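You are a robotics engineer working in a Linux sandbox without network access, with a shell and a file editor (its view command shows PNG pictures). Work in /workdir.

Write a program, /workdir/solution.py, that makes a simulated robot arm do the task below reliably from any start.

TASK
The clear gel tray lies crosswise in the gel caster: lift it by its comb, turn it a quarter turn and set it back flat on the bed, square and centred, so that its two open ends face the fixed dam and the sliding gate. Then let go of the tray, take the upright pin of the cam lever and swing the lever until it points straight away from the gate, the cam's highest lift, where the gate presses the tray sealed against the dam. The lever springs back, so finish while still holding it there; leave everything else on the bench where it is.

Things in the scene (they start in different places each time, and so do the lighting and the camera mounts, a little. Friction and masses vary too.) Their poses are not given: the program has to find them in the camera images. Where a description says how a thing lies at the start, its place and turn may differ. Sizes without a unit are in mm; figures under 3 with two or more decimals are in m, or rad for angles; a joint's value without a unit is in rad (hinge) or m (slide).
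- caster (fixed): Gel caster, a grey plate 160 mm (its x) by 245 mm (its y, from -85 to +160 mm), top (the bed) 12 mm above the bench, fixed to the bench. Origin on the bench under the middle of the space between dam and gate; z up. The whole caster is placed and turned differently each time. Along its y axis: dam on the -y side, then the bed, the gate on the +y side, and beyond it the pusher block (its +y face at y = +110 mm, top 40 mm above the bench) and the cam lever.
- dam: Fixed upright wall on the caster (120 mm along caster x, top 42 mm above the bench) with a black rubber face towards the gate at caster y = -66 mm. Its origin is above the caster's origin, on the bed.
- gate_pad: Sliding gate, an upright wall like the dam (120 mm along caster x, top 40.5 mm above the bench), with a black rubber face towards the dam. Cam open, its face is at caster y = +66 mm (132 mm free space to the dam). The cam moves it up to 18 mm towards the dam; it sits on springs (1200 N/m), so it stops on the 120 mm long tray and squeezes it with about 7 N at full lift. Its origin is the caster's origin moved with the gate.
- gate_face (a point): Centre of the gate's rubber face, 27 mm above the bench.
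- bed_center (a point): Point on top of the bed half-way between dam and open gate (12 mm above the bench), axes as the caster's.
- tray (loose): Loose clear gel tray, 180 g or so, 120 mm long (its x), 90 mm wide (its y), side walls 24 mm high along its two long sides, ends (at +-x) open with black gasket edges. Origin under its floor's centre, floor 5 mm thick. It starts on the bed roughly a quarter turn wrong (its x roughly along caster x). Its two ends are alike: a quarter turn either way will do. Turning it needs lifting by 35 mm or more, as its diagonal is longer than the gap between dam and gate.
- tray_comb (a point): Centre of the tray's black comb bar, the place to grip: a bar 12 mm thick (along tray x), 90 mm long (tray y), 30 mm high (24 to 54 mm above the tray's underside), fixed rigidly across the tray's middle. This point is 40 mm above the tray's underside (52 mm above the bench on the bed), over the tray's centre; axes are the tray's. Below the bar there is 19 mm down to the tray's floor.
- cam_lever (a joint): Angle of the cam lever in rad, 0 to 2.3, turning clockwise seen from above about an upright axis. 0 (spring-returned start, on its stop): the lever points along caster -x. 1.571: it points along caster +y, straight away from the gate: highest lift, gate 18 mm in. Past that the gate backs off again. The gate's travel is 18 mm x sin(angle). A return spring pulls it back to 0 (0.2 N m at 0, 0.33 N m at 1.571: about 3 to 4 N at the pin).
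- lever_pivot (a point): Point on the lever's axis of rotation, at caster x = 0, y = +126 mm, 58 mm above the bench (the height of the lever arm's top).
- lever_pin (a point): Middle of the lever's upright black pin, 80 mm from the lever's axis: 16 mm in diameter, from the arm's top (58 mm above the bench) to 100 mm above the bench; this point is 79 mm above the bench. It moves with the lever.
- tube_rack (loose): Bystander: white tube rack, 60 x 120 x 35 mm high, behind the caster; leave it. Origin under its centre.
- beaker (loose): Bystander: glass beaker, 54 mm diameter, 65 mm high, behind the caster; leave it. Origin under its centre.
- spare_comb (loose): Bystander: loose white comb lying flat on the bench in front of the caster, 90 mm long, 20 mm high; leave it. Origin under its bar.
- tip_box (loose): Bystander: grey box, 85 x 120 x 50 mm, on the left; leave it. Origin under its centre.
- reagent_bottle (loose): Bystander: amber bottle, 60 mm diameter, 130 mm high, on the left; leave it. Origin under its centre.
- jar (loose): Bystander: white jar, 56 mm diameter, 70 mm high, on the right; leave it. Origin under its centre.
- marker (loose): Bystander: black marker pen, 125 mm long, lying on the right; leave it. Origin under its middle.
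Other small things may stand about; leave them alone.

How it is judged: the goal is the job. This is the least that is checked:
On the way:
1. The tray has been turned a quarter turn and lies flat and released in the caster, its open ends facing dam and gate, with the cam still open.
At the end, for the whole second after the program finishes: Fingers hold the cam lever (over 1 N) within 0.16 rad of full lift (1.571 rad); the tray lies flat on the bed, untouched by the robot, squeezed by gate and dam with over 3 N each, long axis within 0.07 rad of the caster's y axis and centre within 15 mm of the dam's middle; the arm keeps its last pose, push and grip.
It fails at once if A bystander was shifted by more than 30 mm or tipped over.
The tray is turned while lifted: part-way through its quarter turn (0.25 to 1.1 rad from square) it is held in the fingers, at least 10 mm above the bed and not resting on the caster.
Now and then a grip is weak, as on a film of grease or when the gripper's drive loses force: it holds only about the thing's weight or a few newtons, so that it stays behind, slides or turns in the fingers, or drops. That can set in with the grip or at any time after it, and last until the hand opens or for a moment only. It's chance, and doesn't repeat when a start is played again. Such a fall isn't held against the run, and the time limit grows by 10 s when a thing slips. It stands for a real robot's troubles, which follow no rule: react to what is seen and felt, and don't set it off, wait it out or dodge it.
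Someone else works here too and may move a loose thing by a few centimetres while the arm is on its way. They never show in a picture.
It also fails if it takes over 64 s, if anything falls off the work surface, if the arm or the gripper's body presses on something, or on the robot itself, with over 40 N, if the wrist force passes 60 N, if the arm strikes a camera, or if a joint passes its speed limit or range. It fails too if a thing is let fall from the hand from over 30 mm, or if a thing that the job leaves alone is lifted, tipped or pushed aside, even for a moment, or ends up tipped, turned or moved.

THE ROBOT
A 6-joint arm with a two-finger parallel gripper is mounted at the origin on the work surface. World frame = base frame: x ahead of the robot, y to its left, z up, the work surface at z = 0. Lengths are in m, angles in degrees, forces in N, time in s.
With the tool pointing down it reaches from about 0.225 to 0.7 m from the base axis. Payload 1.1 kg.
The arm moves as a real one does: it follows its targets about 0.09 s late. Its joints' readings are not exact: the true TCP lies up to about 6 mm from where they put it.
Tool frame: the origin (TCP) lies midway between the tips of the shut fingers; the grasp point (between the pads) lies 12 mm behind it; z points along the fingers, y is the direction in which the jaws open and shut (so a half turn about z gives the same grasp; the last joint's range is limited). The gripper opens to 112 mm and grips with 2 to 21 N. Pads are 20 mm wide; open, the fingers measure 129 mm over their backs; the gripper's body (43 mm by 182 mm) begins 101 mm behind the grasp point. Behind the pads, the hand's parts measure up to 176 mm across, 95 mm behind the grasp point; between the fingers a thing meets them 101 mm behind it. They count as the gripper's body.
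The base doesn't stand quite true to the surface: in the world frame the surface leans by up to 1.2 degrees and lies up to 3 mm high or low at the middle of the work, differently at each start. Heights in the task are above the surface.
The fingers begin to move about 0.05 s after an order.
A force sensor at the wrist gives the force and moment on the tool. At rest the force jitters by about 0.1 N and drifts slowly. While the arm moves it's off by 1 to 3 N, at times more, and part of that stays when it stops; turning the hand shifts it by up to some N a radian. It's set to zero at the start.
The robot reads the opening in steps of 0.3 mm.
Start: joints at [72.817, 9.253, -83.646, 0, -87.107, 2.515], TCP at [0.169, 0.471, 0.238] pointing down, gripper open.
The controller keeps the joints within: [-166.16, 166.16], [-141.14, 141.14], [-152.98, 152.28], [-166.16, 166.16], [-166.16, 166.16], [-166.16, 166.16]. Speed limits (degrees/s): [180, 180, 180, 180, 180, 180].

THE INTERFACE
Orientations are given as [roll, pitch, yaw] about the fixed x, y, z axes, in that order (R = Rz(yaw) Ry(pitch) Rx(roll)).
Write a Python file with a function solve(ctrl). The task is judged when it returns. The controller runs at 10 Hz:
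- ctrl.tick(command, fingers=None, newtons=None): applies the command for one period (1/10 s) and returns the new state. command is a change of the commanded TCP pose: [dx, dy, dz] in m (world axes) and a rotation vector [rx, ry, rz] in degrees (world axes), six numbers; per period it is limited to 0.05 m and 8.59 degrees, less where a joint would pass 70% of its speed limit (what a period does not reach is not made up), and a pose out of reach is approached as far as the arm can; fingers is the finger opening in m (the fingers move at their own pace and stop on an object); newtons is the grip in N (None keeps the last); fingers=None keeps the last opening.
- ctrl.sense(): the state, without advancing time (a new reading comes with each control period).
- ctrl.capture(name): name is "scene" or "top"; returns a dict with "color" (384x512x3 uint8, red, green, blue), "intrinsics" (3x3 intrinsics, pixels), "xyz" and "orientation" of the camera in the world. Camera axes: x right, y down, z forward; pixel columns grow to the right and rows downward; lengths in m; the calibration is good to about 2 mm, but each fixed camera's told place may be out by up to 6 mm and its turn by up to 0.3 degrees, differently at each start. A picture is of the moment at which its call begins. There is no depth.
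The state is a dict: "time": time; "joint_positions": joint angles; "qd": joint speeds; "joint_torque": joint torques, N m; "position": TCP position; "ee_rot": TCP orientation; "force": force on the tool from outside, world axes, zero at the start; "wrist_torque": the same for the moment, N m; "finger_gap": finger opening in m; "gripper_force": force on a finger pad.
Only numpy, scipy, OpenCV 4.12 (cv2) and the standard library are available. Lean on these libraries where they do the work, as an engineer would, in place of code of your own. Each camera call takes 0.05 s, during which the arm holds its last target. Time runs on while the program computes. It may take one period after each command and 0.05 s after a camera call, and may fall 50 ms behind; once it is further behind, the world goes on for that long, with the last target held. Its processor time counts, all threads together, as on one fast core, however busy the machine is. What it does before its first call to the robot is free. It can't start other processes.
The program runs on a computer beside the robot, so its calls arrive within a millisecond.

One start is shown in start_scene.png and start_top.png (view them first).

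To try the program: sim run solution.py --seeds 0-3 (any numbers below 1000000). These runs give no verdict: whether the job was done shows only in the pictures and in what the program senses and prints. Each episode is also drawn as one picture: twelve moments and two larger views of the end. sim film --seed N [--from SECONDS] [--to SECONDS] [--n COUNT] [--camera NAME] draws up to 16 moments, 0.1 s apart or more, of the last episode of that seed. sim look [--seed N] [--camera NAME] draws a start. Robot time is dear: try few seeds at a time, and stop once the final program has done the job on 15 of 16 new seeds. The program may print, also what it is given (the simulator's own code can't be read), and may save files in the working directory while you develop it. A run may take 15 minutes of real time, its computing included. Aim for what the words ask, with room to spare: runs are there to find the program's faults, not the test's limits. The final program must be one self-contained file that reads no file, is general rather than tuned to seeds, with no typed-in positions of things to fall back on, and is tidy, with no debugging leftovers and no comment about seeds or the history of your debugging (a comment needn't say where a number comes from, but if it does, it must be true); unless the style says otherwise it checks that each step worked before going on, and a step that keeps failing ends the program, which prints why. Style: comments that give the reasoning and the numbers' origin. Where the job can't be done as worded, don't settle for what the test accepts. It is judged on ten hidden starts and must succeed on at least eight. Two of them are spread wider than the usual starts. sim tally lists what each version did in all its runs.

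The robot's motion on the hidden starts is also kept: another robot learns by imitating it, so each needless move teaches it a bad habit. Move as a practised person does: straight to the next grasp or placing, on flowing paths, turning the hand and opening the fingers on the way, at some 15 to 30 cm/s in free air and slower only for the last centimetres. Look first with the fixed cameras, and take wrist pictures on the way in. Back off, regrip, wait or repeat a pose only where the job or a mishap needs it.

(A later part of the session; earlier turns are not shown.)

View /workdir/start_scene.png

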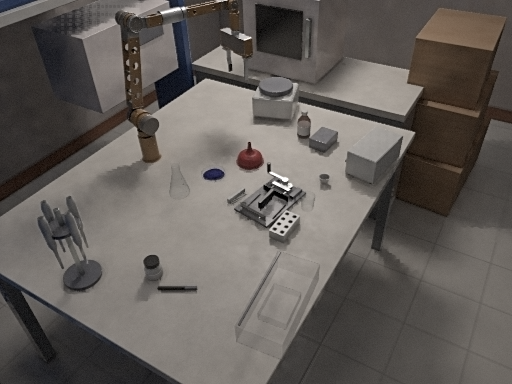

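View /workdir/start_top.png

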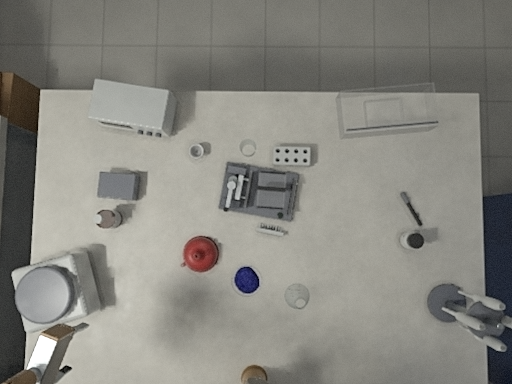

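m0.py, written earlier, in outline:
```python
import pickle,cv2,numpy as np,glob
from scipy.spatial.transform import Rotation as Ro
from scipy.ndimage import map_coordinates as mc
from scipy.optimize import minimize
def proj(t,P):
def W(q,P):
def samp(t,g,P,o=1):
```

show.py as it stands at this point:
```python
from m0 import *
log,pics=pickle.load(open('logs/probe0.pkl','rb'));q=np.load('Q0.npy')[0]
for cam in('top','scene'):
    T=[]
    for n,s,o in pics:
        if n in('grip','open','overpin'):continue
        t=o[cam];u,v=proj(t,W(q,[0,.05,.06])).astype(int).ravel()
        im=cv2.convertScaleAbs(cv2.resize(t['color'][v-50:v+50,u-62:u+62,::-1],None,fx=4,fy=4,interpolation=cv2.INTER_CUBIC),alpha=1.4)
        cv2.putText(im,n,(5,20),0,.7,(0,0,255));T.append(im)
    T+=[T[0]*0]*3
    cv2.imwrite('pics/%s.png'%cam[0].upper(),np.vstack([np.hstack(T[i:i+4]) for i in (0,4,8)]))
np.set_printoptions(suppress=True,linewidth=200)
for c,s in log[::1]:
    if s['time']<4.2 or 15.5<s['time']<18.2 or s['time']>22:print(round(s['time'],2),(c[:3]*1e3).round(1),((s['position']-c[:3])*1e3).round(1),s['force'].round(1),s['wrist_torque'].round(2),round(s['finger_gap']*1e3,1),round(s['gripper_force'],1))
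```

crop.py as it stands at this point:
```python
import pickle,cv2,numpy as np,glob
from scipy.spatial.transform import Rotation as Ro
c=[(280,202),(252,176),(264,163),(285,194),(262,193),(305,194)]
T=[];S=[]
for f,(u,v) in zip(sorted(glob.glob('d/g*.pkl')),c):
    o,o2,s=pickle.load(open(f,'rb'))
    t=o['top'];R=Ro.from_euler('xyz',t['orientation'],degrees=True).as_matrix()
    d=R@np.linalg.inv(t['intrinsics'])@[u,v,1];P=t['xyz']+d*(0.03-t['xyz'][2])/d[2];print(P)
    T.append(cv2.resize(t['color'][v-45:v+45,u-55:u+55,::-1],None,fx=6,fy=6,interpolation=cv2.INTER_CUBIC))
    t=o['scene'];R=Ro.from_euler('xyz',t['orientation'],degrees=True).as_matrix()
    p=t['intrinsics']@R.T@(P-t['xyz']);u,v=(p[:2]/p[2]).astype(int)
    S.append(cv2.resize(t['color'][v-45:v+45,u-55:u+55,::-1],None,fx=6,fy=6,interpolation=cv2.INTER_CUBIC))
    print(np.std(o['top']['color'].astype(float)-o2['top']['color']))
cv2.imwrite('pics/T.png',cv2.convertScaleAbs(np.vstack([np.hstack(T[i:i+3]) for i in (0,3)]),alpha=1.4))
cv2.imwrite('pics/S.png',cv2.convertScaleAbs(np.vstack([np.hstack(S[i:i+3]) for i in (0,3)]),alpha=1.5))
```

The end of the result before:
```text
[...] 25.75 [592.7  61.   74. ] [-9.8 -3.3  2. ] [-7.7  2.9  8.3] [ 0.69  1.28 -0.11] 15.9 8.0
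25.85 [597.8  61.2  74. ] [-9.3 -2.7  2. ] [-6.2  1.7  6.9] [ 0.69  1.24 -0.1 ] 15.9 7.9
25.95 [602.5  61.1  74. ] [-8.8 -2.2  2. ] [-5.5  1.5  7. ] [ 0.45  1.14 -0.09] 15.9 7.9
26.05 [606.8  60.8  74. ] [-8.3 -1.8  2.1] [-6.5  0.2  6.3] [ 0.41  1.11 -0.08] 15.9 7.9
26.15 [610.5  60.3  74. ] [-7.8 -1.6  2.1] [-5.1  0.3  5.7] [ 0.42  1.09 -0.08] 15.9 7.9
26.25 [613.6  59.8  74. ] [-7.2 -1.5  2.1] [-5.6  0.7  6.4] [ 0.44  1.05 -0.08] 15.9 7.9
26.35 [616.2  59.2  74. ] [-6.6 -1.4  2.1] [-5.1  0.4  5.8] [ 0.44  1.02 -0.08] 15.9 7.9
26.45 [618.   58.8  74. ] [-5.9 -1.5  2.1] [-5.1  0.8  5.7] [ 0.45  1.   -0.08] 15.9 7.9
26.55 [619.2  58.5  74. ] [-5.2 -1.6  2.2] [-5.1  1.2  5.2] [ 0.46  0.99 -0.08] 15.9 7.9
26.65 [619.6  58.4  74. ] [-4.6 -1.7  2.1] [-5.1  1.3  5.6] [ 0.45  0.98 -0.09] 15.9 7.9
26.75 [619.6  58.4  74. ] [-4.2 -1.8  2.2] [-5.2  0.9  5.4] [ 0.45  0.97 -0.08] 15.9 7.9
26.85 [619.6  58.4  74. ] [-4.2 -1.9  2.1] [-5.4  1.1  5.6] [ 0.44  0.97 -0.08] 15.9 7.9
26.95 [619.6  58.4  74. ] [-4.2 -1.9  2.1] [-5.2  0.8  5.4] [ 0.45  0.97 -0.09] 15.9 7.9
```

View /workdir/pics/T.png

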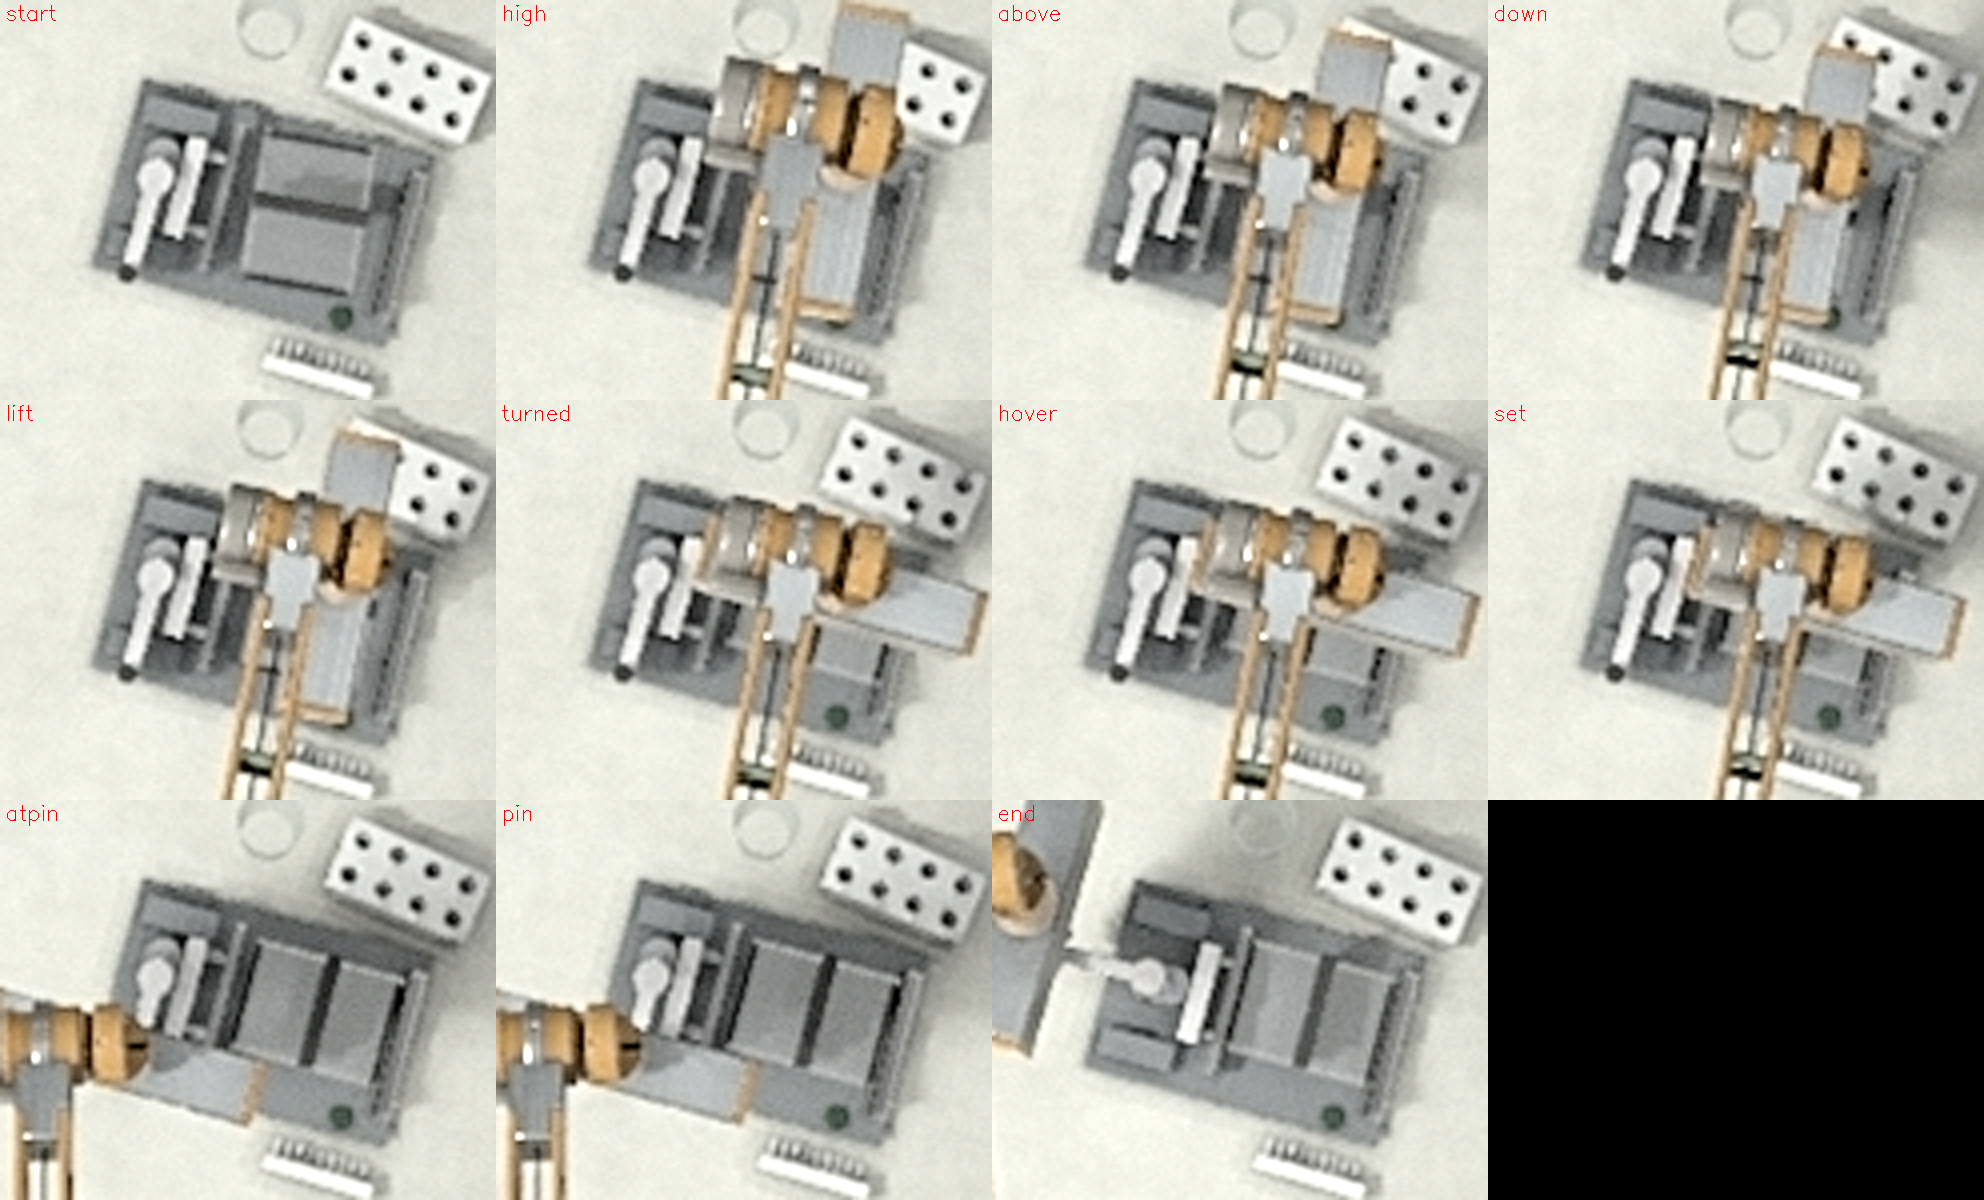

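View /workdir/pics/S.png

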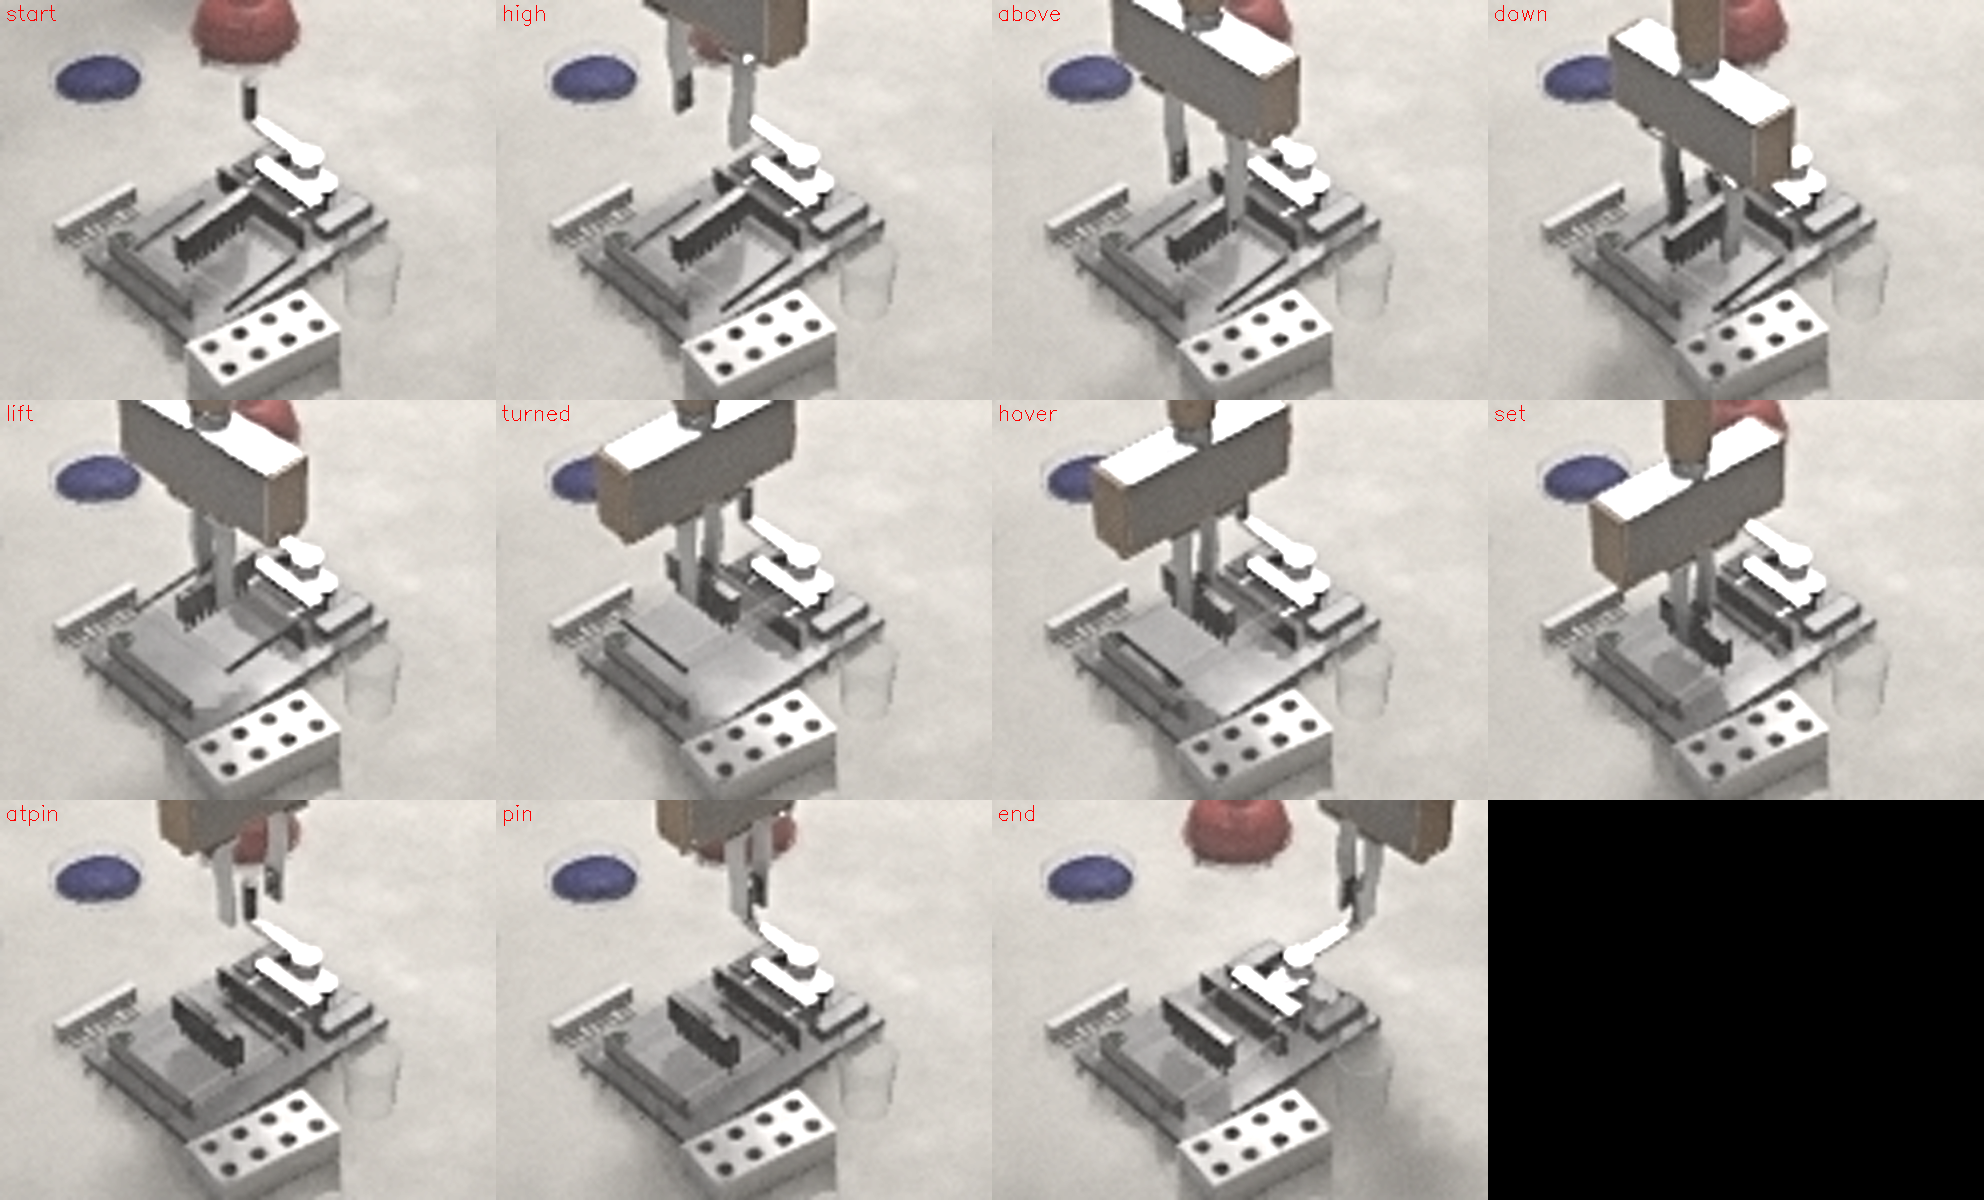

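```bash
cd /workdir; cat > kin.py <<'E'
from m0 import *
log,pics=pickle.load(open('logs/probe0.pkl','rb'));q=np.load('Q0.npy')[0]
J=np.radians([s['joint_positions'] for c,s in log]);P=np.array([s['position'] for c,s in log])
r=P[:,0]*np.cos(J[:,0])+P[:,1]*np.sin(J[:,0]);l=-P[:,0]*np.sin(J[:,0])+P[:,1]*np.cos(J[:,0])
from scipy.optimize import least_squares
def f(x):
    a=J[:,1];b=a-J[:,2];c=b-J[:,4]
    return np.r_[x[0]*np.sin(a)+x[1]*np.sin(b)+x[2]*np.sin(c)-r,x[3]+x[0]*np.cos(a)+x[1]*np.cos(b)+x[2]*np.cos(c)-P[:,2]]
s=least_squares(f,[.4,.4,.2,.1]);print(s.x,np.std(s.fun),l.mean())
print([ (n,s['joint_torque'].round(1)) for n,s,o in pics if n in('end','lift')])
T=[]
for n,s,o in pics:
    if n not in('high','above','down','turned','set','atpin'):continue
    t=o['top'];p=s['position'];qq=[p[0],p[1],np.radians(s['ee_rot'][2])]
    xs=np.arange(.06,-.06,-.00025);ys=np.arange(.12,-.12,-.00025)
    m=np.stack([rect(t,t['color'][...,k].astype(float),qq,p[2]+.175,xs,ys,3) for k in(2,1,0)],-1)
    m=np.clip(m*1.3,0,255).astype('u1').copy()
    for k in range(0,960,40): cv2.line(m,(k,0),(k,15),(0,0,255));cv2.putText(m,str(120-k//4),(k-10,28),0,.35,(0,0,255))
    for k in range(0,480,40): cv2.line(m,(0,k),(15,k),(0,0,255));cv2.putText(m,str(60-k//4),(18,k+4),0,.35,(0,0,255))
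    T.append(m)
cv2.imwrite('pics/T.png',np.vstack([np.hstack(T[i:i+2]) for i in (0,2,4)]))
T=[]
for n,s,o in pics:
    if n not in('start','high','turned','end'):continue
    t=o['scene'];p=s['position'];R=Ro.from_euler('xyz',s['ee_rot'],degrees=True).as_matrix()
    u,v=proj(t,p+[0,0,.11]).astype(int);v=max(v,45);m=cv2.resize(t['color'][v-45:v+45,u-40:u+40,::-1],None,fx=10,fy=10,interpolation=cv2.INTER_CUBIC)
    for z in(0,.113,.175):
      for x in(-1,1):
        for y in(-1,1):
            a=(proj(t,p+R@[x*.0215*(z>0),y*.091*(z>0),-z])-[u-40,v-45]+.5)*10;cv2.circle(m,tuple(a.astype(int)),3,(0,0,255),-1)
    T.append(m)
cv2.imwrite('pics/S.png',np.hstack(T[1:]))
E
python3 kin.py
```

View /workdir/pics/T.png

View /workdir/pics/S.png

```text
[0.3835469  0.43843501 0.31269617 0.19485915] 6.19945351896329e-05 -0.02256095725017431
[('lift', array([  0.5, -16.9,   9.6,  -0.3,  -0.1,  -0. ])), ('end', array([-2.7, -9.5,  8.2, -0.9,  1.1, -0. ]))]
```

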